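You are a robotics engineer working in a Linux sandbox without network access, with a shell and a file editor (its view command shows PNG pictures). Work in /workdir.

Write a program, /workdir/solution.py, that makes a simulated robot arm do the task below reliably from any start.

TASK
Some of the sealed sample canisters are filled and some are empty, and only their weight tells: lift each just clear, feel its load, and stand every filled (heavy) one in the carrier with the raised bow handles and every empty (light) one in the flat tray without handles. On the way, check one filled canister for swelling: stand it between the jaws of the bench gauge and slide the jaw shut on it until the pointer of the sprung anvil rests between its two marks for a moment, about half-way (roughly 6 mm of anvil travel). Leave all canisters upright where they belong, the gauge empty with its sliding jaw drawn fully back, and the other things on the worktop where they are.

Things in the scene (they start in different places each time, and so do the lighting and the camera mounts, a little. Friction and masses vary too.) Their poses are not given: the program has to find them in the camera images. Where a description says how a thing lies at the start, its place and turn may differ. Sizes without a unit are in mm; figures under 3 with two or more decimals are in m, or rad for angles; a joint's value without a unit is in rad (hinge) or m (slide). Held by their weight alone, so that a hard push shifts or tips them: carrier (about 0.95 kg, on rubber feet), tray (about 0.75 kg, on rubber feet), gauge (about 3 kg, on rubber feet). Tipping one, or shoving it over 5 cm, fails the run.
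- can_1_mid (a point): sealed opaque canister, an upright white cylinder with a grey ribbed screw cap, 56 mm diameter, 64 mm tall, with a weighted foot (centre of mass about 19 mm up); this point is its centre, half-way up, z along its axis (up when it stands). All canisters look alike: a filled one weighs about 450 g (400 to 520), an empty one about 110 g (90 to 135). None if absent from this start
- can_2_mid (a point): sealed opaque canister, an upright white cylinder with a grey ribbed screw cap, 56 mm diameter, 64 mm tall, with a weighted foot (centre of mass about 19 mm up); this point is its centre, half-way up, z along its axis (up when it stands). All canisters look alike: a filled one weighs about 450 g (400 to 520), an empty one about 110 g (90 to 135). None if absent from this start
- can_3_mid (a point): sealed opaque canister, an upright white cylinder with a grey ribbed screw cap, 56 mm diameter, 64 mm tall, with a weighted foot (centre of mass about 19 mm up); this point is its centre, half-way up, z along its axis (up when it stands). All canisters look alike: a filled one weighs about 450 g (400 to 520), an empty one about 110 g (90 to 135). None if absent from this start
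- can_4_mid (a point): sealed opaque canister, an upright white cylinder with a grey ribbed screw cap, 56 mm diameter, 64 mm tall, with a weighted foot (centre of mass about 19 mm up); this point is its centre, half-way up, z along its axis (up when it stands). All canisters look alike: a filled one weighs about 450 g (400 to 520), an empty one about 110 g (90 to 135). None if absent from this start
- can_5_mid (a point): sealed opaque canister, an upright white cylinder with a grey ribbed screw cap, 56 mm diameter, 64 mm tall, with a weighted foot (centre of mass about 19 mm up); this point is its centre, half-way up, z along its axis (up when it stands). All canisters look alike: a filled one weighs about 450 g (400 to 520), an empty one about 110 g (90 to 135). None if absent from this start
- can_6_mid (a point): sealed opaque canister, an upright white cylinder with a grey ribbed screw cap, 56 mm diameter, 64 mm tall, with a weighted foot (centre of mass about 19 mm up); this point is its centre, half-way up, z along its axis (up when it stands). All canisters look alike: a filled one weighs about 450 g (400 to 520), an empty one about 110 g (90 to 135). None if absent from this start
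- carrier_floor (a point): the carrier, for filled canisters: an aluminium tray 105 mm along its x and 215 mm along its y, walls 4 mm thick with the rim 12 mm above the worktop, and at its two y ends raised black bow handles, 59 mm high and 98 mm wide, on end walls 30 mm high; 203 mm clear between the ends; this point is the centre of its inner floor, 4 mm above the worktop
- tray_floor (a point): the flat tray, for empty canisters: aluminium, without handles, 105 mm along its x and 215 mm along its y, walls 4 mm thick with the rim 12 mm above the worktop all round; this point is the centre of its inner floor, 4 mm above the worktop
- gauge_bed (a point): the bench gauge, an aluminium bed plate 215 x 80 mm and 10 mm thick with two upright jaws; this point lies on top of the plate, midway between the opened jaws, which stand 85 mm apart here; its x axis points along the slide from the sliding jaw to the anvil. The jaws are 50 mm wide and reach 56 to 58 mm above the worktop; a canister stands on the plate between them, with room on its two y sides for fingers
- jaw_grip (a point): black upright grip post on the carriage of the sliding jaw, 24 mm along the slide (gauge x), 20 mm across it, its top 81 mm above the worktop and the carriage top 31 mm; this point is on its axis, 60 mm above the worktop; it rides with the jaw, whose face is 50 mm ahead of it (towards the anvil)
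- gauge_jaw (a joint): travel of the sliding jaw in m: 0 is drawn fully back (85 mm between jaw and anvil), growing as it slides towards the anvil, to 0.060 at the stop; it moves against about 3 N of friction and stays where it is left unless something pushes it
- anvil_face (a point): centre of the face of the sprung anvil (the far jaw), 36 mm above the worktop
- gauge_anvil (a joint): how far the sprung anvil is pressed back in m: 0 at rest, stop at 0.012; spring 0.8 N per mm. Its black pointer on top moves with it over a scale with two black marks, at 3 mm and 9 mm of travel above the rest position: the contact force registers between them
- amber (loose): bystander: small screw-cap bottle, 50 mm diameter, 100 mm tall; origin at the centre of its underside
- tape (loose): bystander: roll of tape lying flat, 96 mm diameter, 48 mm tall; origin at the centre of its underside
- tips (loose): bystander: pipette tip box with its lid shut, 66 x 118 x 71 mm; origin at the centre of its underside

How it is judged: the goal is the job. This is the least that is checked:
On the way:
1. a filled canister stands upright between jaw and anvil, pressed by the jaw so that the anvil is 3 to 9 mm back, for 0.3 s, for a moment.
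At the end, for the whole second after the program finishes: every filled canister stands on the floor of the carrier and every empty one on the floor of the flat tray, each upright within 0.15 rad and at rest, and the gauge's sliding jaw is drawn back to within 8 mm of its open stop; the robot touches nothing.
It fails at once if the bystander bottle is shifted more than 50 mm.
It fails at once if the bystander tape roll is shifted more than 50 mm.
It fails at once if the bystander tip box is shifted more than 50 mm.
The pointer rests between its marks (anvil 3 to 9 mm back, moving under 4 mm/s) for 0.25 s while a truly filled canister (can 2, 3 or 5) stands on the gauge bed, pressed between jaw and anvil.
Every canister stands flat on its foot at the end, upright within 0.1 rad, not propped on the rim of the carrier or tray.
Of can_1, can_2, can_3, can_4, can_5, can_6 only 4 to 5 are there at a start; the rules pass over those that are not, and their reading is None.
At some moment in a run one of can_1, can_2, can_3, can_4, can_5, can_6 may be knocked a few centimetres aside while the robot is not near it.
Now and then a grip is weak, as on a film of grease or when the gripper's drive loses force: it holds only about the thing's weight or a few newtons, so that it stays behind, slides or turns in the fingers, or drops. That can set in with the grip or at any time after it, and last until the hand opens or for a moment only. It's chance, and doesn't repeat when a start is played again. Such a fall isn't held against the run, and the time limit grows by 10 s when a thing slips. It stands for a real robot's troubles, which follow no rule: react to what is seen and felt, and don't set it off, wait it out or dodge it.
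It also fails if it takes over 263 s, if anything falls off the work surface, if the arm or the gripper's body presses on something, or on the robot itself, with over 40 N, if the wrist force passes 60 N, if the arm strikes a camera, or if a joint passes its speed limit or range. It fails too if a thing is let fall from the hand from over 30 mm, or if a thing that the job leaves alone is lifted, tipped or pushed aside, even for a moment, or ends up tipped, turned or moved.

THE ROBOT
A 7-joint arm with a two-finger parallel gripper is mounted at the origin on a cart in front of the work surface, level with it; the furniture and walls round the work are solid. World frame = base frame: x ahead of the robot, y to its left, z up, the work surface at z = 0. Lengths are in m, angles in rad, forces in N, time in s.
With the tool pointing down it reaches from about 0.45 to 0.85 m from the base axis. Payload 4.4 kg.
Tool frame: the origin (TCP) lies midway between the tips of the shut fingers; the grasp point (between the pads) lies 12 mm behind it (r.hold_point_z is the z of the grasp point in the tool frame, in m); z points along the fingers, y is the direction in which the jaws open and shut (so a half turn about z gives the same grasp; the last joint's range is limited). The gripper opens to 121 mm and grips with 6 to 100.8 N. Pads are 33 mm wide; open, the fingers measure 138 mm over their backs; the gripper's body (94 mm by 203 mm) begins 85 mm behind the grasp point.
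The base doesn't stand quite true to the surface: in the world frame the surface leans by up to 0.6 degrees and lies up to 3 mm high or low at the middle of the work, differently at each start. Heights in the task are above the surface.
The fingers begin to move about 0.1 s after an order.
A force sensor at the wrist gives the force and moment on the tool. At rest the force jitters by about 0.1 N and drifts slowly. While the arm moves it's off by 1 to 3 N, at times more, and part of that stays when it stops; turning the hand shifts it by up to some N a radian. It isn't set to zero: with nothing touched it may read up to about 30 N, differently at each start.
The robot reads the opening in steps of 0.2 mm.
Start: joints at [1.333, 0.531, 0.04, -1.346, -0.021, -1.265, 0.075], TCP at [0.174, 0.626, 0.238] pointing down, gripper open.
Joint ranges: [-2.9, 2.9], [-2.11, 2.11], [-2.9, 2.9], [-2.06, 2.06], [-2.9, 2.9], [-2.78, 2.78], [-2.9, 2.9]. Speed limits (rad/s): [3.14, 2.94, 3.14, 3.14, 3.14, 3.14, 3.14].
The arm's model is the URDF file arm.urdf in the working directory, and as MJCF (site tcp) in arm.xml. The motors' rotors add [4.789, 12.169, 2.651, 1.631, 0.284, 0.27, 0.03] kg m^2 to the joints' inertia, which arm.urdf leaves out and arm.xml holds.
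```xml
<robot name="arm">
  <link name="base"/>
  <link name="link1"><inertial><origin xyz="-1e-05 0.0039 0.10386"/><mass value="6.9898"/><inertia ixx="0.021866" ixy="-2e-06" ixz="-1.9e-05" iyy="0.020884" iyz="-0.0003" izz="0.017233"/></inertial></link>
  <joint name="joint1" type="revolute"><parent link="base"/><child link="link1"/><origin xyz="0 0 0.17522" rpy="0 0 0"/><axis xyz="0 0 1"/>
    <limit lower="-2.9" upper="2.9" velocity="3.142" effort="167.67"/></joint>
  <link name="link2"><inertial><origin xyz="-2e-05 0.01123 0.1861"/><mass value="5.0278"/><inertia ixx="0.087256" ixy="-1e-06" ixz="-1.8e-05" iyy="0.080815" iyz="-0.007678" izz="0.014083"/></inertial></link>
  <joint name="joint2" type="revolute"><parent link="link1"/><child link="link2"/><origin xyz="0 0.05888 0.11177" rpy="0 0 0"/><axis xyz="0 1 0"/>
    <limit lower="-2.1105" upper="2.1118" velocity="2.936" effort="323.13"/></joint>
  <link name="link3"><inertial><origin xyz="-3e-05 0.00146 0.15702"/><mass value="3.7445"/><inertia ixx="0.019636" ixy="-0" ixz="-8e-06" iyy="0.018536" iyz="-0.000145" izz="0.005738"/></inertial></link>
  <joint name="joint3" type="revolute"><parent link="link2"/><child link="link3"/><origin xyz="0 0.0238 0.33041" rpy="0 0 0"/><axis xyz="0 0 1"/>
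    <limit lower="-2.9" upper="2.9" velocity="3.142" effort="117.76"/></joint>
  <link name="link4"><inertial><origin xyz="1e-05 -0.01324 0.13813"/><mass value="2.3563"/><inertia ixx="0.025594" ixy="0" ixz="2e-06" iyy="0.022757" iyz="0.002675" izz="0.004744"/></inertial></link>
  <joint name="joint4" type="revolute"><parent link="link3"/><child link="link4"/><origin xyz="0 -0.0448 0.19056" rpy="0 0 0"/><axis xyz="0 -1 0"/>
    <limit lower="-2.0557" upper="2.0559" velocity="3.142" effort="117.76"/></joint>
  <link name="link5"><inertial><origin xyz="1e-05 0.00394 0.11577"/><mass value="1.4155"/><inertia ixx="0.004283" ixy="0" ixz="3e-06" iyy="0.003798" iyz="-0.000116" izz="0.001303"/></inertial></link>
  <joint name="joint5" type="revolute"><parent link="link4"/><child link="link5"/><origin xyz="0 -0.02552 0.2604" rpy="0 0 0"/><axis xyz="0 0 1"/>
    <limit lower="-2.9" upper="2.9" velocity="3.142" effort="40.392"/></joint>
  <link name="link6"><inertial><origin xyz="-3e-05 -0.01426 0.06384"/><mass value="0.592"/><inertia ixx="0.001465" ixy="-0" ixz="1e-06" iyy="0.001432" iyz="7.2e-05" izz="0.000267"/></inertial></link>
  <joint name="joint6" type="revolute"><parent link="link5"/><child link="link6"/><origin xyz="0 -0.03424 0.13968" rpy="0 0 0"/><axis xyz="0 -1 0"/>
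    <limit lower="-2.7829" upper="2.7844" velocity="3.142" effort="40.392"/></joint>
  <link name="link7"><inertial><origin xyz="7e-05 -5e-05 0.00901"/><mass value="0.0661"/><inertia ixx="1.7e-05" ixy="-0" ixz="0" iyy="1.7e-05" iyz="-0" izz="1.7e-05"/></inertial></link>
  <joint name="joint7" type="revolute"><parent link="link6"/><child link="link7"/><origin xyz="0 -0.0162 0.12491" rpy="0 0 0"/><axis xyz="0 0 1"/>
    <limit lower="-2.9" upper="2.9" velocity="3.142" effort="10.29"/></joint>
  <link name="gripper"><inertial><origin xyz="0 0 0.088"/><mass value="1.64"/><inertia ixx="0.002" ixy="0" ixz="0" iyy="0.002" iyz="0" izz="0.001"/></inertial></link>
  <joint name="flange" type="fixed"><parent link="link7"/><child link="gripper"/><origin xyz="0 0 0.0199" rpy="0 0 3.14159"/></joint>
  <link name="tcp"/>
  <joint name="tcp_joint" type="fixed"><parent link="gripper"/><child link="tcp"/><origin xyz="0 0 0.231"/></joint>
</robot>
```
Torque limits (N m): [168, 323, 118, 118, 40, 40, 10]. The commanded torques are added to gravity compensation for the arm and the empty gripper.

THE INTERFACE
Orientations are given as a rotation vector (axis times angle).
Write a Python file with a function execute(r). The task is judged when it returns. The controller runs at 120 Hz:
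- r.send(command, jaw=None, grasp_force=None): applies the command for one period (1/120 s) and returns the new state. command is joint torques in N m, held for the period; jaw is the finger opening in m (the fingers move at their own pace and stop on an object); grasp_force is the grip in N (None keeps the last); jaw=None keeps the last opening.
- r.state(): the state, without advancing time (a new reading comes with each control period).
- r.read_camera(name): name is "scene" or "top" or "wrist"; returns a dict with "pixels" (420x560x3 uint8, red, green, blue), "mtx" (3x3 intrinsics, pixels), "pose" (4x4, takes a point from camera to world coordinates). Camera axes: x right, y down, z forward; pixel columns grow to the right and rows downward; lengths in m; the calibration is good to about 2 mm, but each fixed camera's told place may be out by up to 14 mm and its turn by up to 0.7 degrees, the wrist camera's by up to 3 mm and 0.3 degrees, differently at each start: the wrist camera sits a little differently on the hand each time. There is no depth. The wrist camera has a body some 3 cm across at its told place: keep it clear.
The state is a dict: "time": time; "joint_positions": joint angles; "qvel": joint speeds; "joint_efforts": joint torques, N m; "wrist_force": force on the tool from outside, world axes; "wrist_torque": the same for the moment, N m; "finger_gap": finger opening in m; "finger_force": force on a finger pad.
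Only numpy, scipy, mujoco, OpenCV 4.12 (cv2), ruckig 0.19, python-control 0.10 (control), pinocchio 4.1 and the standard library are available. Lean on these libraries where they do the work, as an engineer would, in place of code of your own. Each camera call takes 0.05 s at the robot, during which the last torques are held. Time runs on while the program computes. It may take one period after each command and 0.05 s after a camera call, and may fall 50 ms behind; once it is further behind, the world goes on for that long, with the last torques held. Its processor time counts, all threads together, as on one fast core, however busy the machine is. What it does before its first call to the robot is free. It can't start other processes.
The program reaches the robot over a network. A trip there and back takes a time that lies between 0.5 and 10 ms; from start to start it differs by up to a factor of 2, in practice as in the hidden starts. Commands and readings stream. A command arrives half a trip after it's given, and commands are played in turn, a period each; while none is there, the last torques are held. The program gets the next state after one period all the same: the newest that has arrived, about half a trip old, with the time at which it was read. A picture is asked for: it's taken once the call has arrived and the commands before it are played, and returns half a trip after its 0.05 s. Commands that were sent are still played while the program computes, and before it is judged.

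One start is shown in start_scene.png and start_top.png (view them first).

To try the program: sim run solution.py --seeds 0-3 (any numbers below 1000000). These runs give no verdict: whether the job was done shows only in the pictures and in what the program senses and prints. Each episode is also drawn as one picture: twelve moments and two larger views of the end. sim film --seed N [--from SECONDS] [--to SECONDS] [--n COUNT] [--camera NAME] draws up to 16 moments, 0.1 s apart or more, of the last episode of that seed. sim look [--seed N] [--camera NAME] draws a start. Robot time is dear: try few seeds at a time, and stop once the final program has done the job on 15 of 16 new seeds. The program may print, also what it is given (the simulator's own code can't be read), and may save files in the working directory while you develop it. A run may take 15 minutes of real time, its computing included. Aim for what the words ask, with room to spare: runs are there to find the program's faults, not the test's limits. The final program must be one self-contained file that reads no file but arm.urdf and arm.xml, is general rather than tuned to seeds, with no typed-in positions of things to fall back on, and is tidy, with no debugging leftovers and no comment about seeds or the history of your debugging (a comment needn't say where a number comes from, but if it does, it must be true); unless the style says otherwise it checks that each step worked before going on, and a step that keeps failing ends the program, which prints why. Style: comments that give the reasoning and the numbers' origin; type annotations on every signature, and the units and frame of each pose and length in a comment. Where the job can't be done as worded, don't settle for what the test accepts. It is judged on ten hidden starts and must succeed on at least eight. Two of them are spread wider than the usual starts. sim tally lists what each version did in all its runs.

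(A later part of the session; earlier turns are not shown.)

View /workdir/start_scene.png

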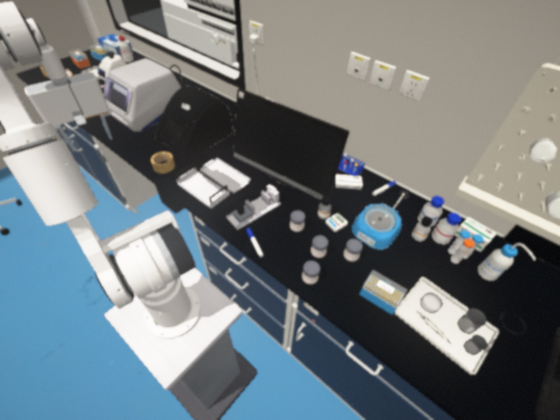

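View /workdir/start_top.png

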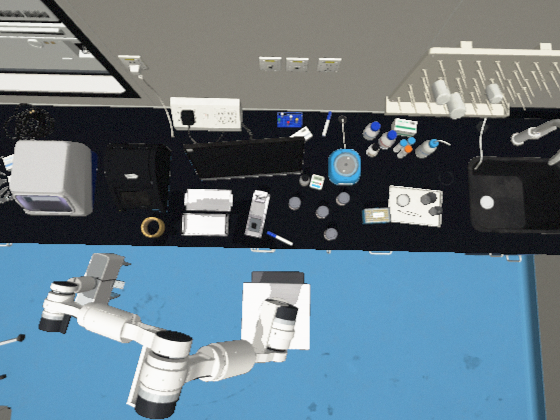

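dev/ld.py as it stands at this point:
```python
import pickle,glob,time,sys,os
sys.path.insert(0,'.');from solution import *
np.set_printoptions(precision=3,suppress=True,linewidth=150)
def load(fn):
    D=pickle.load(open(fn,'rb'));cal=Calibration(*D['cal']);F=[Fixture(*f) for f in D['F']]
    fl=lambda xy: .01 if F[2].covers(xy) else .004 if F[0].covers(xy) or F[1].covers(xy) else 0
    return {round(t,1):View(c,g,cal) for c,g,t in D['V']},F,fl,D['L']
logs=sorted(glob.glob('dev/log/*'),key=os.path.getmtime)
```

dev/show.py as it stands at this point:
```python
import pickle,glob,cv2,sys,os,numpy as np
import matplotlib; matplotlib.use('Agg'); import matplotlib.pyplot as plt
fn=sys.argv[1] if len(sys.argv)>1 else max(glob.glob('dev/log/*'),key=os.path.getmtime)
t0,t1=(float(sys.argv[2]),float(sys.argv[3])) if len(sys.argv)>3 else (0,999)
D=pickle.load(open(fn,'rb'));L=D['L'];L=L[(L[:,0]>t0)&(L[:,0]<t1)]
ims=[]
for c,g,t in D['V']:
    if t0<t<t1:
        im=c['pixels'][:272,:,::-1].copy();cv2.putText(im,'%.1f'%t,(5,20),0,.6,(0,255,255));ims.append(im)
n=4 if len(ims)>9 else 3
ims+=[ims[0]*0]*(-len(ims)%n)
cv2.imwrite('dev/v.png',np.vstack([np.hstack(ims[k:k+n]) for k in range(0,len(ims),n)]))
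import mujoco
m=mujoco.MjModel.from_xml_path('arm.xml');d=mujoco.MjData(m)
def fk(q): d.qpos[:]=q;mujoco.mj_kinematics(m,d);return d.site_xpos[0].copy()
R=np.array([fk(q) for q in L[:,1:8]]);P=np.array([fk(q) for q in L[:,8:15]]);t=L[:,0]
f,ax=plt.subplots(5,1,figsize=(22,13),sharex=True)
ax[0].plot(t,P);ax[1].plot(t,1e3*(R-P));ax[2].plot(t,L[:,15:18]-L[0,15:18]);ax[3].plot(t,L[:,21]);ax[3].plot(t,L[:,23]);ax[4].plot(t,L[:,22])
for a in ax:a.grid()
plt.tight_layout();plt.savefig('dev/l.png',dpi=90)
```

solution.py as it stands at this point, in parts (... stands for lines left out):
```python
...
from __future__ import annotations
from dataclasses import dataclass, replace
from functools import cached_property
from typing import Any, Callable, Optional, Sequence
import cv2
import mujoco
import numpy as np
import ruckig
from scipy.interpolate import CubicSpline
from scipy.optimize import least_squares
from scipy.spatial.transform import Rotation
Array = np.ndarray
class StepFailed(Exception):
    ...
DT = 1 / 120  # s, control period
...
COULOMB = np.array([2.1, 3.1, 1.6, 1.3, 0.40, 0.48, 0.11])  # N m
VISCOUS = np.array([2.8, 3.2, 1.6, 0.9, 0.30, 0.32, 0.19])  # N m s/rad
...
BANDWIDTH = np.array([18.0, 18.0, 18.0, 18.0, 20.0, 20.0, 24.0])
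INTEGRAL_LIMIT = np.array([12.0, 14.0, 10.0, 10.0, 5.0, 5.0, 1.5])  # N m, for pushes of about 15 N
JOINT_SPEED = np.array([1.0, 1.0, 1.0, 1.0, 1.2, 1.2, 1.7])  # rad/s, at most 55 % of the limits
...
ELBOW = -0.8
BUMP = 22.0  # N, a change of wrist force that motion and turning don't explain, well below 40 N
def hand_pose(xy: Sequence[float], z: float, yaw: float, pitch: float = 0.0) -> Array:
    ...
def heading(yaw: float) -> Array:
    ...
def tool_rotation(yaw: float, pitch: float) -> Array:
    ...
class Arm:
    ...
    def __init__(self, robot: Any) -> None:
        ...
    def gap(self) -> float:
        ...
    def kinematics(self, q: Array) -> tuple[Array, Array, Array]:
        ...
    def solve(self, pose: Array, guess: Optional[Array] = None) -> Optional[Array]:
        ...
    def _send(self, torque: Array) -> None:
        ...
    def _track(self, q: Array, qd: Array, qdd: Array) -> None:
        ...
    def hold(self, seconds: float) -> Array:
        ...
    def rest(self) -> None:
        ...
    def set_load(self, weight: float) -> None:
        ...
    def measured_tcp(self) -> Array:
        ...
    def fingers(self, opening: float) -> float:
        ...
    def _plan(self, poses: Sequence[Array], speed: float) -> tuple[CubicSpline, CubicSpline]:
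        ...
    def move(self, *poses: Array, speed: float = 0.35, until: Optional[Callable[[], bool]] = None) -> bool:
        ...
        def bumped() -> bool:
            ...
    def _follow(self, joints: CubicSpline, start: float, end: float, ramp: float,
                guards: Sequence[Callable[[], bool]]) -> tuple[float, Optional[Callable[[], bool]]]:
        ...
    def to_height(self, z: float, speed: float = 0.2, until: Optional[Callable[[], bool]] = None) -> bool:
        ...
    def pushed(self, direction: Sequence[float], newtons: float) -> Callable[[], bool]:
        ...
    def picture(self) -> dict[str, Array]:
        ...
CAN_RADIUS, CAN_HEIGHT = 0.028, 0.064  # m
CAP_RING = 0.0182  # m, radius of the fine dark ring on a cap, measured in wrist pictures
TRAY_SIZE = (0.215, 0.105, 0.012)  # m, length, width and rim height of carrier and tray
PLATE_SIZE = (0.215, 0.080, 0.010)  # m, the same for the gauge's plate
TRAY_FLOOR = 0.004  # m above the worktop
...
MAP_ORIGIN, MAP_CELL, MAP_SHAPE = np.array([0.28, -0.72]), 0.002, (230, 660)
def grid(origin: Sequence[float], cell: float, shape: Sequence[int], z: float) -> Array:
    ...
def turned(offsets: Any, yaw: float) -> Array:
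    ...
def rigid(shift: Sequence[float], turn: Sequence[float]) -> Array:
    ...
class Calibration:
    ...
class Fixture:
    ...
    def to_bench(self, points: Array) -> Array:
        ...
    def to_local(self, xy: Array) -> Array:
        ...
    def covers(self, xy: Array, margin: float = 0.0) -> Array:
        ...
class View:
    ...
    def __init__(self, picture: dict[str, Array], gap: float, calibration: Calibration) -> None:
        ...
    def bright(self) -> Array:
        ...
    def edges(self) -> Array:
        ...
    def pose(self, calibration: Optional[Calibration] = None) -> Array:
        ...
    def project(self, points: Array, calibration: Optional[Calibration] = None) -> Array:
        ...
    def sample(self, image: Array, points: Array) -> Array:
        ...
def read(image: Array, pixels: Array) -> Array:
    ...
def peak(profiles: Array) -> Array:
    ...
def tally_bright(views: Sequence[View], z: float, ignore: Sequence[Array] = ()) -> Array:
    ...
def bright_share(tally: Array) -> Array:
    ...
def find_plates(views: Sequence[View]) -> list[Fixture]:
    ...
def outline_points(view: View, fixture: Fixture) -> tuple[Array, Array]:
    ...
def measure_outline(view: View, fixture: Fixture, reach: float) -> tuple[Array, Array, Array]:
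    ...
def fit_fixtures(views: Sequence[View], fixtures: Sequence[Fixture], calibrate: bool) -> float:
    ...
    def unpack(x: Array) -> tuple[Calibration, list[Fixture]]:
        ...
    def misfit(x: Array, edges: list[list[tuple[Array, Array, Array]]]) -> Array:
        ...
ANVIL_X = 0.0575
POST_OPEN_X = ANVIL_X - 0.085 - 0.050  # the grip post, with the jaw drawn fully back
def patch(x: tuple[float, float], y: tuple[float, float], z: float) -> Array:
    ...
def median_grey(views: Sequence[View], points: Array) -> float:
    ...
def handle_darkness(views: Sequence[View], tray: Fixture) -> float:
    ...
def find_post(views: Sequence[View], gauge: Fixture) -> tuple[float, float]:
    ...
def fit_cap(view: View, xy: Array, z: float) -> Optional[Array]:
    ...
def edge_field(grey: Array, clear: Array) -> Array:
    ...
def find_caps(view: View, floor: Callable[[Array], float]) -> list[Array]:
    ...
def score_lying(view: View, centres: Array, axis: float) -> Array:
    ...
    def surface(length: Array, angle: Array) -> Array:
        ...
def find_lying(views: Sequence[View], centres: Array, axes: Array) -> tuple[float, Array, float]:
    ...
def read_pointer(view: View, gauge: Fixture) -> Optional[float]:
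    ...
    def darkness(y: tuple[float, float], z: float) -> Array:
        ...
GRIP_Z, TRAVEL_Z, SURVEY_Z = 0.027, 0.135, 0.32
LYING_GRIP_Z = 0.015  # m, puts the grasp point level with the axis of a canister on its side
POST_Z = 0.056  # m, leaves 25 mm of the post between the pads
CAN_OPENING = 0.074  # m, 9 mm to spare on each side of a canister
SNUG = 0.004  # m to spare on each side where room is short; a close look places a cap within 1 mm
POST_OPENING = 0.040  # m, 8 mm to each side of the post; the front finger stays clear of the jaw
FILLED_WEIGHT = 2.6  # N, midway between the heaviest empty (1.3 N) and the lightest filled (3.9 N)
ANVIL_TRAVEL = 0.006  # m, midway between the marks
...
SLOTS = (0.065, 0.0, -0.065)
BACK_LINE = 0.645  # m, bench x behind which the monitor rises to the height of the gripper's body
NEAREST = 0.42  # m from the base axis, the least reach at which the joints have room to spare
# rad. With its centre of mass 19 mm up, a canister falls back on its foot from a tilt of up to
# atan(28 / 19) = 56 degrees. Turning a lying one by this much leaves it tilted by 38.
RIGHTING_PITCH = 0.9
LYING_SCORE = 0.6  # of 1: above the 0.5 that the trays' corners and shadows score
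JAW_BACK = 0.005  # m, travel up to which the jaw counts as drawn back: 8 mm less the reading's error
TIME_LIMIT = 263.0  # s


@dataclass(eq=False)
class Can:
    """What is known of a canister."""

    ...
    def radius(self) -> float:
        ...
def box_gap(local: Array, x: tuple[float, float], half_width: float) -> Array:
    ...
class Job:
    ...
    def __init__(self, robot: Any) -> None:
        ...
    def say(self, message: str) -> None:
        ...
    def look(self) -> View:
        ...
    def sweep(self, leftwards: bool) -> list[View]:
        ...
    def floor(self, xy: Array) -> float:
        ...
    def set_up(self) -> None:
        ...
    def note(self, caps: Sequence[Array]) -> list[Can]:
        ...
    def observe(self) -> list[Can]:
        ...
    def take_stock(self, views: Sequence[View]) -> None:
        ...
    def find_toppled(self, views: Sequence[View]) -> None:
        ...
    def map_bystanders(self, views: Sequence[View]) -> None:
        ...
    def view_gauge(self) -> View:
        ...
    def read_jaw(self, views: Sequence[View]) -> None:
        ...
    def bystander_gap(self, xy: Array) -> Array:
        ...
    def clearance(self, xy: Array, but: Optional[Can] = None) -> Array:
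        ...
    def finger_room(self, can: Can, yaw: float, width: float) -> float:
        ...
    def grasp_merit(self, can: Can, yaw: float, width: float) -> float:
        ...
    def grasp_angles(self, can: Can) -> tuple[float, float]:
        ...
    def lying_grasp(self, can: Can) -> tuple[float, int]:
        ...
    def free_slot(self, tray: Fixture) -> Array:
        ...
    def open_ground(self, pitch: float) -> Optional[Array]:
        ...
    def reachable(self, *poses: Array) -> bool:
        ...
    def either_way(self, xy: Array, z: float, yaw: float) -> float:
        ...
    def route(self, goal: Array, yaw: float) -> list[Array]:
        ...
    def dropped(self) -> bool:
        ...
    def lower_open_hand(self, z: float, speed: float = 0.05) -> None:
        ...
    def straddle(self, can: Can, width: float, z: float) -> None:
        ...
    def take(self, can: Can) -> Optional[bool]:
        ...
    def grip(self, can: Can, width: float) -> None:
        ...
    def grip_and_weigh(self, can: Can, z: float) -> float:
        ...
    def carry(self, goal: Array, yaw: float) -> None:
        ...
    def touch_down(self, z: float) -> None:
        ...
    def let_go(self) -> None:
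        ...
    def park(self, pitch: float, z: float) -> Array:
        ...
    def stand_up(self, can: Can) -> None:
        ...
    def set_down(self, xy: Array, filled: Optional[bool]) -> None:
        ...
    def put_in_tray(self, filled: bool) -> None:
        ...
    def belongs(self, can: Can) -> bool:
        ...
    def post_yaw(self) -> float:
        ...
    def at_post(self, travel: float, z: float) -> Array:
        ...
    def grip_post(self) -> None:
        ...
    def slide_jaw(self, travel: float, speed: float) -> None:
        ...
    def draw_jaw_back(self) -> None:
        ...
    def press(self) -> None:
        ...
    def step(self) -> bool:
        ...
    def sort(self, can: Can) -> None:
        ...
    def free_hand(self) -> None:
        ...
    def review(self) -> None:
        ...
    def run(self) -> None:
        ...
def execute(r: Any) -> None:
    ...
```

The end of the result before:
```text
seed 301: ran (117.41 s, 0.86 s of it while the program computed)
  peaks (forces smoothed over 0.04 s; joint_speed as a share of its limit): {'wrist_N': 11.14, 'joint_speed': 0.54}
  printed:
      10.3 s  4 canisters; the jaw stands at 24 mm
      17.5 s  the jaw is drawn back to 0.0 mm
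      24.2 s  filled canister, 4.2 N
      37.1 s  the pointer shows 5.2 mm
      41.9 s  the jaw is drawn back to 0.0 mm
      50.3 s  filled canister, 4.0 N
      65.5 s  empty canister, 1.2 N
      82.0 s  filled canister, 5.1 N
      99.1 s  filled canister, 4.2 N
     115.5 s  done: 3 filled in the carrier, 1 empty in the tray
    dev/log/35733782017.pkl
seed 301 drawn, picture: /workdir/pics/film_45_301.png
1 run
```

```bash
cd /workdir && cat > dev/t15.py <<'EOF'
from ld import *
import copy
rng=np.random.default_rng(0)
def flare(c,p):
    im=c['pixels'].astype(np.float32); y,x=np.mgrid[:420,:560]
    x0,y0,a,w,l,k=p; u=(x-x0)*np.cos(a)+(y-y0)*np.sin(a); v=-(x-x0)*np.sin(a)+(y-y0)*np.cos(a)
    m=(k*np.exp(-(v/w)**2-(u/l)**2))[...,None].astype(np.float32)
    blur=cv2.GaussianBlur(im,(0,0),25)
    out=im*(1-m)+m*(blur+25); out=0.85*out+0.2*blur
    return {**c,'pixels':np.clip(out,0,255).astype(np.uint8)}
bad=0;n=0;miss=0;tot=0;pts=[];ex=[]
seen=set()
for fn in logs[1:]:
    D=pickle.load(open(fn,'rb'));V,F,fl,L=load(fn)
    key=tuple(np.round(F[2].centre,2))
    if key in seen or len(V)<20: continue
    seen.add(key); vs=list(V.values())
    for trial in range(6):
        p=(rng.uniform(150,400),rng.uniform(80,220),rng.uniform(0,3.14),rng.uniform(14,28),rng.uniform(100,200),rng.uniform(.3,.5))
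        cal=Calibration(np.eye(4),np.eye(4)); w=[View(flare(c,p),g,cal) for c,g,t in D['V']]; n+=1
        try:
            *tr,g=find_plates(w[:5]); rev=replace(g,yaw=g.yaw-np.copysign(np.pi,g.yaw))
            g=max(g,rev,key=lambda g:find_post(w[:5],g)[1]); d=[handle_darkness(w[:5],t) for t in tr]
            t,c=(tr[i] for i in np.argsort(d)); c.handles=True
            mis=fit_fixtures(w[:7],[*tr,g],True); post=find_post([w[5],*w[:5]],g)
            err=max(np.linalg.norm(a.centre-b.centre) for a,b in zip((c,t,g),F))
            if err>0.002 or abs(d[0]-d[1])<.3 or mis>.5 or post[1]<.5 or abs(g.yaw-F[2].yaw)>.03: bad+=1; print('BAD',fn,np.round(p,2),err,d,mis,post)
        except StepFailed as e: bad+=1; print('FAIL',fn,np.round(p,2),e); continue
        cal.mount,cal.bench=D['cal']
        for a,b in zip(vs,w):
            if a.pose()[2,3]<0.3 and a.pose()[2,3]>0.2:
                A,B=find_caps(a,fl),find_caps(b,fl); tcp=a.pose()[:2,3]
                for xy in A:
                    if np.linalg.norm(xy-tcp)<0.075:
                        tot+=1
                        if not any(np.linalg.norm(xy-o)<.002 for o in B): miss+=1; ex.append(b.picture['pixels'][:272,:,::-1])
            if a.pose()[2,3]<0.2:
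                r=read_pointer(a,F[2])
                if r is not None: r2=read_pointer(b,F[2]); pts.append(np.nan if r2 is None else 1e3*(r2-r))
        true=[x for v in vs[:5] for x in find_caps(v,fl)]; got=[x for v in w[:5] for x in find_caps(v,fl)]
        lost={tuple(np.round(x,2)) for x in true if not any(np.linalg.norm(x-o)<.005 for o in got)}
        if lost: print('lost in sweep',fn,lost)
print(n,bad,'close looks',tot,'missed',miss,np.round(pts,1))
if ex: cv2.imwrite('dev/z.png',np.vstack([np.hstack((ex*6)[k:k+3]) for k in (0,3)]))
EOF
python dev/t15.py
```

```text
BAD dev/log/26555527992.pkl [160.13 182.48   1.93  14.4  171.92   0.3 ] 0.002480838096174868 [0.030748566884261863, 0.7830713732014078] 0.20098777681512944 (0.013250000000000017, 0.9454153113894992)
BAD dev/log/26555527992.pkl [339.49 151.79   2.92  14.93 184.13   0.31] 0.0025394844781639276 [0.7750034831544848, 0.030674535499753408] 0.1950606664645869 (0.013250000000000017, 0.945271544986301)
BAD dev/log/26555527992.pkl [236.08 140.24   3.03  21.87 125.89   0.35] 0.0024794442754290102 [0.7812061209340595, 0.031242295093515504] 0.1961226839769738 (0.013250000000000017, 0.9252662923600938)
BAD dev/log/26555527992.pkl [372.03 111.62   0.39  18.04 158.61   0.41] 0.0024935512655870923 [0.030757036420850814, 0.7834749641211007] 0.18369360390556091 (0.013250000000000017, 0.9619357850816515)
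BAD dev/log/26555527992.pkl [352.43 158.47   0.91  19.78 181.81   0.43] 0.002495872443140446 [0.030866593539893517, 0.7834749641211007] 0.19621180177735953 (0.013250000000000017, 0.9598923524220785)
BAD dev/log/26555527992.pkl [389.77 131.72   1.74  22.31 184.83   0.33] 0.002578592797073967 [0.030674535499753408, 0.7834749641211007] 0.17043447589862099 (0.013250000000000017, 0.9631170961591933)
Traceback (most recent call last):
  File "/workdir/dev/t15.py", line 15, in <module>
    key=tuple(np.round(F[2].centre,2))
                       ~^^^
IndexError: list index out of range
```

```bash
cd /workdir && sed -i 's/^    key=tuple/    if len(F)<3: continue\n    key=tuple/; s/err>0.002/err>0.003/' dev/t15.py && python dev/t15.py
```

```text
48 0 close looks 0 missed 0 []
```

```bash
cd /workdir && python - <<'EOF'
import sys; sys.path.insert(0,'dev')
from ld import *
V,F,fl,L=load(logs[-1]); print([(t,round(v.pose()[2,3],2)) for t,v in V.items()])
EOF
```

```text
[(1.8, np.float64(0.53)), (3.0, np.float64(0.53)), (4.3, np.float64(0.53)), (5.6, np.float64(0.54)), (6.8, np.float64(0.53)), (9.0, np.float64(0.36)), (10.3, np.float64(0.41)), (17.5, np.float64(0.36)), (18.7, np.float64(0.35)), (30.6, np.float64(0.35)), (37.1, np.float64(0.27)), (41.9, np.float64(0.36)), (43.6, np.float64(0.35)), (57.5, np.float64(0.35)), (59.9, np.float64(0.35)), (73.9, np.float64(0.35)), (76.4, np.float64(0.35)), (85.4, np.float64(0.35)), (91.0, np.float64(0.35)), (93.5, np.float64(0.35)), (102.5, np.float64(0.35)), (107.9, np.float64(0.35)), (110.4, np.float64(0.53)), (111.7, np.float64(0.53)), (112.9, np.float64(0.53)), (114.2, np.float64(0.53)), (115.5, np.float64(0.53))]
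```

```bash
cd /workdir && sed -i 's/a.pose()\[2,3\]<0.3 and a.pose()\[2,3\]>0.2/0.33<a.pose()[2,3]<0.356/; s/if a.pose()\[2,3\]<0.2:/if a.pose()[2,3]<0.29:/' dev/t15.py && python dev/t15.py
```

```text
48 0 close looks 876 missed 2 [ 0.   0.   0.   0.   0.   0.  -0.1 -0.1 -0.1 -0.1 -0.1 -0.1  0.   0.   0.  -0.   0.   0.   0.   0.   0.   0.   0.   0.  -0.  -0.  -0.  -0.  -0.
 -0.   0.   0.   0.   0.   0.   0.  -0.  -0.  -0.  -0.  -0.   0.   0.   0.   0.  -0.   0.   0. ]
```

```bash
cd /workdir && md5sum solution.py && sim run solution.py --seeds 400-403 2>&1
```

```text
a365c53aeefe26cd46ba6f6d330916fa  solution.py
seed 400: ran (129.37 s, 0.99 s of it while the program computed)
  peaks (forces smoothed over 0.04 s; joint_speed as a share of its limit): {'wrist_N': 10.96, 'joint_speed': 0.54}
  printed:
      10.5 s  4 canisters; the jaw stands at 9 mm
      17.6 s  the jaw is drawn back to -0.2 mm
      24.2 s  empty canister, 1.3 N
      39.8 s  empty canister, 1.1 N
      55.8 s  filled canister, 5.1 N
      68.9 s  the pointer shows 5.8 mm
      73.7 s  the jaw is drawn back to 0.0 mm
      82.0 s  filled canister, 5.1 N
      95.7 s  empty canister, 1.1 N
     111.5 s  filled canister, 4.4 N
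     127.5 s  done: 2 filled in the carrier, 2 empty in the tray
seed 401: ran (120.77 s, 0.99 s of it while the program computed)
  peaks (forces smoothed over 0.04 s; joint_speed as a share of its limit): {'wrist_N': 12.06, 'joint_speed': 0.54}
  printed:
      10.8 s  4 canisters; the jaw stands at 43 mm
      18.9 s  the jaw is drawn back to -0.2 mm
      25.7 s  empty canister, 1.4 N
      42.0 s  filled canister, 4.7 N
      55.4 s  the pointer shows 5.6 mm
      60.2 s  the jaw is drawn back to -0.2 mm
      68.5 s  filled canister, 4.9 N
      84.7 s  filled canister, 4.1 N
     101.9 s  empty canister, 1.0 N
     118.9 s  done: 2 filled in the carrier, 2 empty in the tray
seed 402: ran (120.17 s, 1.04 s of it while the program computed)
  peaks (forces smoothed over 0.04 s; joint_speed as a share of its limit): {'wrist_N': 11.87, 'joint_speed': 0.54}
  printed:
      10.8 s  4 canisters; the jaw stands at 41 mm
      18.9 s  the jaw is drawn back to 0.0 mm
      25.6 s  filled canister, 4.2 N
      38.4 s  the pointer shows 5.6 mm
      43.2 s  the jaw is drawn back to 0.0 mm
      51.5 s  filled canister, 4.3 N
      67.8 s  empty canister, 1.4 N
      84.3 s  empty canister, 1.1 N
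     101.3 s  empty canister, 1.0 N
     118.3 s  done: 1 filled in the carrier, 3 empty in the tray
seed 403: ran (119.79 s, 1.07 s of it while the program computed)
  peaks (forces smoothed over 0.04 s; joint_speed as a share of its limit): {'wrist_N': 11.63, 'joint_speed': 0.54}
  printed:
      10.7 s  4 canisters; the jaw stands at 25 mm
      18.5 s  the jaw is drawn back to -0.2 mm
      25.2 s  filled canister, 4.1 N
      38.1 s  the pointer shows 5.8 mm
      42.9 s  the jaw is drawn back to -0.2 mm
      51.2 s  filled canister, 4.1 N
      67.2 s  filled canister, 4.3 N
      84.2 s  filled canister, 4.9 N
     100.6 s  empty canister, 1.3 N
     117.9 s  done: 3 filled in the carrier, 1 empty in the tray
seed 400 drawn, picture: /workdir/pics/film_49_400.png
seed 401 drawn, picture: /workdir/pics/film_49_401.png
seed 402 drawn, picture: /workdir/pics/film_49_402.png
seed 403 drawn, picture: /workdir/pics/film_49_403.png
4 run
```

```bash
cd /workdir && sim run solution.py --seeds 404-407 2>&1
```

```text
seed 404: ran (121.76 s, 0.97 s of it while the program computed)
  peaks (forces smoothed over 0.04 s; joint_speed as a share of its limit): {'wrist_N': 11.54, 'joint_speed': 0.54}
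  printed:
      10.8 s  4 canisters; the jaw stands at 50 mm
      18.7 s  the jaw is drawn back to 0.0 mm
      25.6 s  empty canister, 0.8 N
      41.3 s  filled canister, 4.9 N
      55.2 s  the pointer shows 5.5 mm
      60.0 s  the jaw is drawn back to 0.0 mm
      68.4 s  filled canister, 5.0 N
      84.4 s  filled canister, 5.1 N
      96.3 s  the canister has moved
     102.7 s  filled canister, 4.5 N
     119.9 s  done: 3 filled in the carrier, 1 empty in the tray
seed 405: ran (149.13 s, 1.42 s of it while the program computed)
  peaks (forces smoothed over 0.04 s; joint_speed as a share of its limit): {'wrist_N': 19.74, 'joint_speed': 0.54}
  printed:
      10.6 s  4 canisters; the jaw stands at 25 mm
      18.0 s  the jaw is drawn back to -0.5 mm
      24.6 s  empty canister, 0.9 N
      39.9 s  filled canister, 5.0 N
      52.6 s  the pointer shows 5.7 mm
      57.3 s  the jaw is drawn back to -0.5 mm
      65.7 s  the load is unclear: 2.0 N, then 4.9 N
      85.5 s  empty canister, 1.1 N
      98.9 s  filled canister, 5.1 N
     114.8 s  empty canister, 1.1 N
     130.9 s  empty canister, 1.5 N
     147.2 s  done: 1 filled in the carrier, 3 empty in the tray
seed 406: ran (128.04 s, 1.48 s of it while the program computed)
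  peaks (forces smoothed over 0.04 s; joint_speed as a share of its limit): {'wrist_N': 12.2, 'joint_speed': 0.54}
  printed:
      10.5 s  4 canisters; the jaw stands at 16 mm
      17.8 s  the jaw is drawn back to -0.2 mm
      24.3 s  empty canister, 1.2 N
      34.6 s  a canister is no longer where it was
      49.6 s  filled canister, 4.3 N
      62.6 s  the pointer shows 5.5 mm
      67.3 s  the jaw is drawn back to 0.3 mm
      75.7 s  filled canister, 4.5 N
      91.6 s  filled canister, 4.7 N
     109.2 s  filled canister, 4.9 N
     126.1 s  done: 3 filled in the carrier, 1 empty in the tray
seed 407: ran (123.47 s, 0.85 s of it while the program computed)
  peaks (forces smoothed over 0.04 s; joint_speed as a share of its limit): {'wrist_N': 9.87, 'joint_speed': 0.54}
  printed:
      10.7 s  4 canisters; the jaw stands at 36 mm
      18.4 s  the jaw is drawn back to -0.2 mm
      25.2 s  filled canister, 4.4 N
      38.8 s  the pointer shows 5.1 mm
      40.0 s  the pointer shows 6.8 mm
      44.8 s  the jaw is drawn back to -0.2 mm
      53.2 s  filled canister, 4.5 N
      69.0 s  filled canister, 4.8 N
      80.9 s  the canister has moved
      87.5 s  empty canister, 1.1 N
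     104.7 s  empty canister, 1.2 N
     121.7 s  done: 2 filled in the carrier, 2 empty in the tray
seed 404 drawn, picture: /workdir/pics/film_53_404.png
seed 405 drawn, picture: /workdir/pics/film_53_405.png
seed 406 drawn, picture: /workdir/pics/film_53_406.png
seed 407 drawn, picture: /workdir/pics/film_53_407.png
4 run
```

```bash
cd /workdir && sim run solution.py --seeds 408-411 2>&1
```

```text
seed 408: ran (132.49 s, 1.06 s of it while the program computed)
  peaks (forces smoothed over 0.04 s; joint_speed as a share of its limit): {'wrist_N': 11.16, 'joint_speed': 0.54}
  printed:
      10.4 s  4 canisters; the jaw stands at 12 mm
      17.6 s  the jaw is drawn back to 0.3 mm
      24.2 s  empty canister, 1.5 N
      39.7 s  empty canister, 1.3 N
      55.2 s  empty canister, 1.4 N
      71.0 s  filled canister, 5.2 N
      84.3 s  the pointer shows 5.7 mm
      89.1 s  the jaw is drawn back to 0.3 mm
      97.4 s  filled canister, 5.2 N
     113.2 s  filled canister, 4.4 N
     130.6 s  done: 2 filled in the carrier, 2 empty in the tray
seed 409: ran (137.89 s, 1.5 s of it while the program computed)
  peaks (forces smoothed over 0.04 s; joint_speed as a share of its limit): {'wrist_N': 16.85, 'joint_speed': 0.54}
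  printed:
      10.4 s  4 canisters; the jaw stands at 26 mm
      17.8 s  the jaw is drawn back to 0.0 mm
      24.6 s  filled canister, 4.7 N
      37.8 s  the pointer shows 5.6 mm
      42.5 s  the jaw is drawn back to 0.0 mm
      50.9 s  the load is unclear: 0.9 N, then 4.6 N
      71.3 s  filled canister, 4.5 N
      87.2 s  empty canister, 1.0 N
     103.3 s  empty canister, 1.3 N
     119.5 s  filled canister, 4.7 N
     135.9 s  done: 2 filled in the carrier, 2 empty in the tray
seed 410: ran (153.27 s, 1.75 s of it while the program computed)
  peaks (forces smoothed over 0.04 s; joint_speed as a share of its limit): {'wrist_N': 11.06, 'joint_speed': 0.54}
  printed:
      10.6 s  4 canisters; the jaw stands at 27 mm
      18.5 s  the jaw is drawn back to 0.0 mm
      25.1 s  empty canister, 1.2 N
      40.9 s  the canister slipped out as it was lifted
      56.5 s  filled canister, 4.1 N
      69.8 s  the pointer shows 4.8 mm
      71.0 s  the pointer shows 6.5 mm
      75.9 s  the jaw is drawn back to 0.8 mm
      84.2 s  filled canister, 4.2 N
     101.4 s  empty canister, 1.1 N
     118.2 s  the canister slipped out as it was lifted
     134.1 s  filled canister, 4.6 N
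     151.4 s  done: 2 filled in the carrier, 2 empty in the tray
seed 411: ran (155.67 s, 1.51 s of it while the program computed)
  peaks (forces smoothed over 0.04 s; joint_speed as a share of its limit): {'wrist_N': 9.9, 'joint_speed': 0.54}
  printed:
      10.6 s  5 canisters; the jaw stands at 39 mm
      18.4 s  the jaw is drawn back to -0.5 mm
      25.2 s  empty canister, 1.2 N
      40.6 s  empty canister, 1.2 N
      50.9 s  a canister is no longer where it was
      66.1 s  filled canister, 4.8 N
      78.9 s  filled canister, 4.8 N
      92.5 s  the pointer shows 5.7 mm
      97.3 s  the jaw is drawn back to -0.2 mm
     105.6 s  filled canister, 4.7 N
     120.8 s  filled canister, 4.5 N
     137.2 s  empty canister, 1.2 N
     153.8 s  done: 2 filled in the carrier, 3 empty in the tray
seed 408 drawn, picture: /workdir/pics/film_57_408.png
seed 409 drawn, picture: /workdir/pics/film_57_409.png
seed 410 drawn, picture: /workdir/pics/film_57_410.png
seed 411 drawn, picture: /workdir/pics/film_57_411.png
4 run
```

```bash
cd /workdir && sim run solution.py --seeds 412-415 2>&1; sim film --seed 411 --from 60 --to 82 --n 12 --camera scene
```

```text
seed 412: ran (115.32 s, 1.09 s of it while the program computed)
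  peaks (forces smoothed over 0.04 s; joint_speed as a share of its limit): {'wrist_N': 12.12, 'joint_speed': 0.54}
  printed:
      10.4 s  4 canisters; the jaw stands at 6 mm
      17.3 s  the jaw is drawn back to -0.2 mm
      18.5 s  the canister has moved
      24.8 s  empty canister, 1.3 N
      40.0 s  empty canister, 1.3 N
      55.8 s  filled canister, 4.2 N
      69.5 s  the pointer shows 5.5 mm
      74.3 s  the jaw is drawn back to -0.2 mm
      82.7 s  filled canister, 4.2 N
      97.3 s  filled canister, 5.3 N
     113.4 s  done: 2 filled in the carrier, 2 empty in the tray
seed 413: ran (117.47 s, 0.96 s of it while the program computed)
  peaks (forces smoothed over 0.04 s; joint_speed as a share of its limit): {'wrist_N': 8.99, 'joint_speed': 0.54}
  printed:
      10.3 s  4 canisters; the jaw stands at 16 mm
      17.4 s  the jaw is drawn back to 0.3 mm
      24.0 s  empty canister, 1.0 N
      39.8 s  empty canister, 1.3 N
      56.0 s  filled canister, 4.9 N
      70.0 s  the pointer shows 4.9 mm
      71.3 s  the pointer shows 6.6 mm
      76.1 s  the jaw is drawn back to 0.3 mm
      84.4 s  filled canister, 5.0 N
      99.8 s  empty canister, 1.1 N
     115.6 s  done: 1 filled in the carrier, 3 empty in the tray
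seed 414: ran (121.06 s, 1.01 s of it while the program computed)
  peaks (forces smoothed over 0.04 s; joint_speed as a share of its limit): {'wrist_N': 10.88, 'joint_speed': 0.54}
  printed:
      10.4 s  4 canisters; the jaw stands at 12 mm
      17.5 s  the jaw is drawn back to 0.5 mm
      24.2 s  empty canister, 1.1 N
      39.8 s  filled canister, 4.7 N
      52.8 s  the pointer shows 5.1 mm
      54.1 s  the pointer shows 6.8 mm
      58.9 s  the jaw is drawn back to 0.5 mm
      67.2 s  filled canister, 4.5 N
      77.0 s  the canister has moved
      86.2 s  filled canister, 5.0 N
     102.9 s  filled canister, 4.9 N
     119.2 s  done: 3 filled in the carrier, 1 empty in the tray
seed 415: stopped at 263.01 s: out of time (263.01 s, 0.77 s of it while the program computed)
  peaks (forces smoothed over 0.04 s; joint_speed as a share of its limit): {'wrist_N': 27.71, 'joint_speed': 0.54}
  printed:
      10.8 s  4 canisters; the jaw stands at 30 mm
      18.3 s  the jaw is drawn back to -0.2 mm
      25.3 s  filled canister, 4.6 N
      38.4 s  the pointer shows 5.9 mm
      43.2 s  the jaw is drawn back to -0.2 mm
      51.6 s  filled canister, 4.7 N
      60.8 s  the canister has moved
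      67.8 s  empty canister, 1.5 N
      81.8 s  empty canister, 1.2 N
      94.4 s  empty canister, 1.3 N
     106.8 s  empty canister, 1.1 N
     119.2 s  empty canister, 1.2 N
     131.8 s  empty canister, 1.3 N
     144.1 s  empty canister, 1.1 N
     156.7 s  empty canister, 1.3 N
     169.1 s  empty canister, 1.4 N
     181.7 s  empty canister, 1.4 N
     194.2 s  empty canister, 1.2 N
     206.8 s  empty canister, 1.4 N
     219.4 s  empty canister, 1.5 N
     232.0 s  empty canister, 1.3 N
     244.6 s  empty canister, 1.4 N
     257.1 s  empty canister, 1.2 N
seed 412 drawn, picture: /workdir/pics/film_61_412.png
seed 413 drawn, picture: /workdir/pics/film_61_413.png
seed 414 drawn, picture: /workdir/pics/film_61_414.png
seed 415 drawn, picture: /workdir/pics/film_61_415.png
4 run
picture: /workdir/pics/part_3_411.png
```

View /workdir/pics/film_61_415.png

```bash
cd /workdir && sim film --seed 415 --from 50 --to 95 --n 16 --camera wrist
```

View /workdir/pics/part_3_411.png

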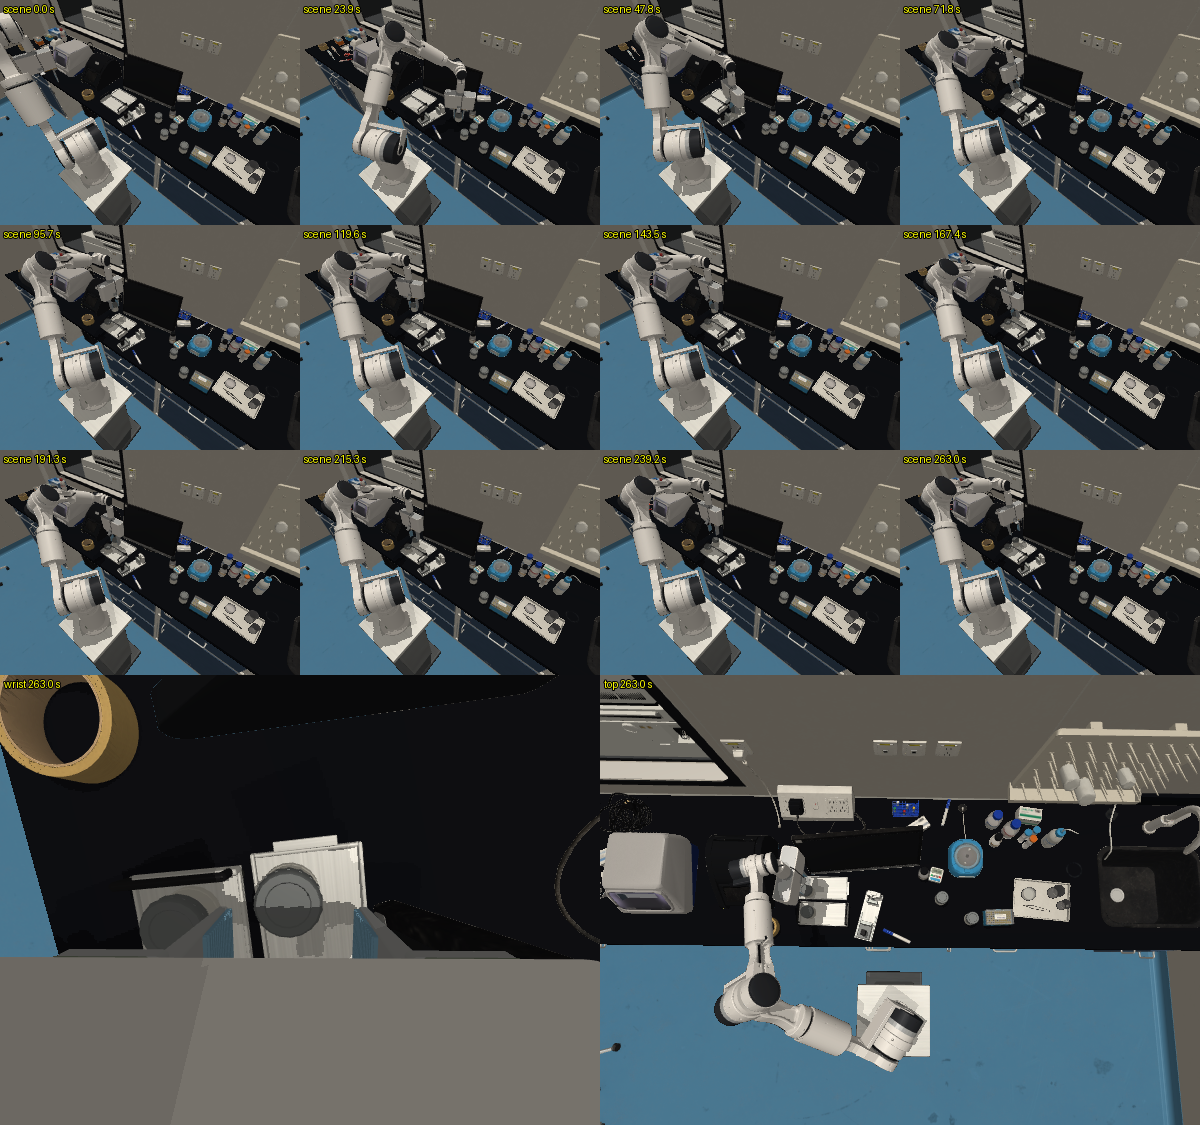

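```text
picture: /workdir/pics/part_4_415.png
```

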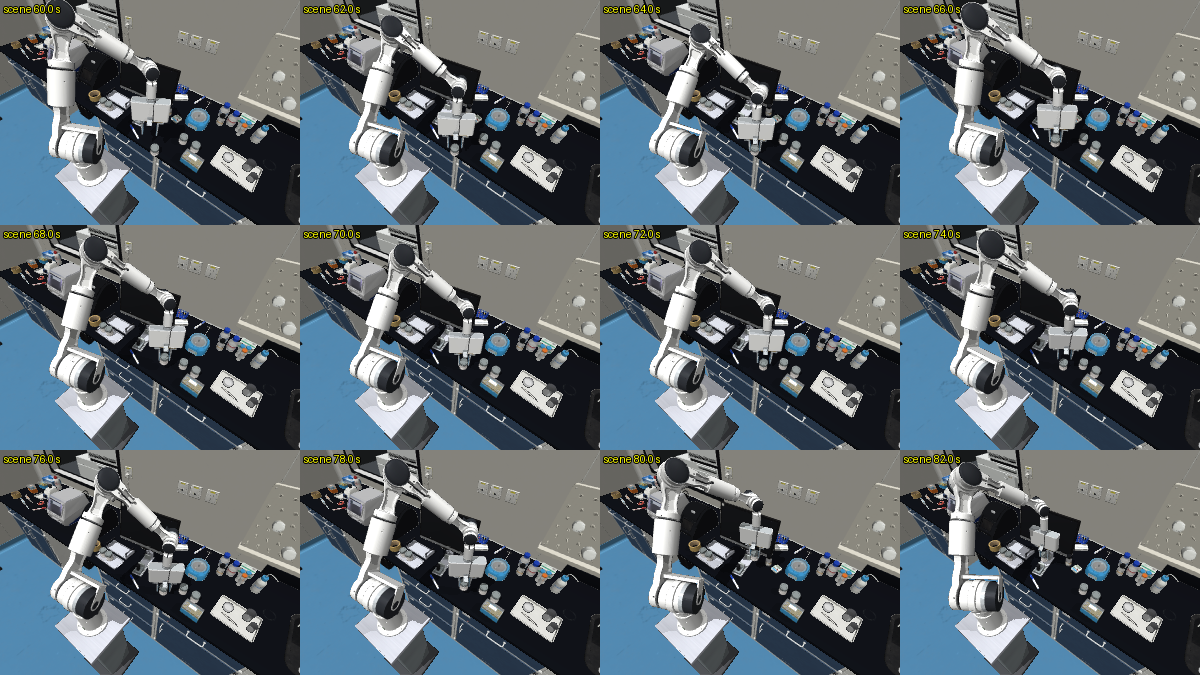

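```bash
cd /workdir && sed 's/^TIME_LIMIT = 263.0/TIME_LIMIT = 80.0/' dev/logged.py > dev/short.py && sim run dev/short.py --seeds 415 | tail -12; python dev/show.py $(ls -t dev/log/* | head -1) 66 92; python - <<'EOF'
import sys; sys.path.insert(0,'dev')
from ld import *
V,F,fl,L=load(logs[-1]); print(F)
for t,v in V.items():
    if t>55: print(t,[F[1].to_local(x) for x in find_caps(v,fl)])
EOF
```

View /workdir/dev/l.png

View /workdir/pics/part_4_415.png

```text
      18.2 s  the jaw is drawn back to -0.2 mm
      25.2 s  filled canister, 4.6 N
      38.3 s  the pointer shows 6.0 mm
      43.1 s  the jaw is drawn back to -0.2 mm
      51.5 s  filled canister, 4.8 N
      60.7 s  the canister has moved
      67.7 s  empty canister, 1.3 N
      82.6 s  empty canister, 1.0 N
      90.0 s  giving up: time is up
    dev/log/37737772002.pkl
seed 415 drawn, picture: /workdir/pics/film_62_415.png
1 run
[Fixture(centre=array([0.46 , 0.317]), yaw=1.5382734038929546, size=(0.215, 0.105, 0.012), handles=True), Fixture(centre=array([0.578, 0.324]), yaw=1.5612053025847255, size=(0.215, 0.105, 0.012), handles=False), Fixture(centre=array([0.451, 0.116]), yaw=-0.23490812945328074, size=(0.215, 0.08, 0.01), handles=False)]
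58.4 [array([0.056, 0.116])]
60.7 [array([-0.492,  0.077]), array([-0.533,  0.039])]
62.2 [array([-0.667,  0.127]), array([-0.492,  0.077]), array([-0.533,  0.039])]
74.6 [array([0.057, 0.116]), array([0.067, 0.019])]
77.0 [array([-0.533,  0.039])]
85.5 [array([0.056, 0.116]), array([0.067, 0.019])]
90.0 [array([0.056, 0.116]), array([0.001, 0.02 ]), array([0.067, 0.02 ])]
```

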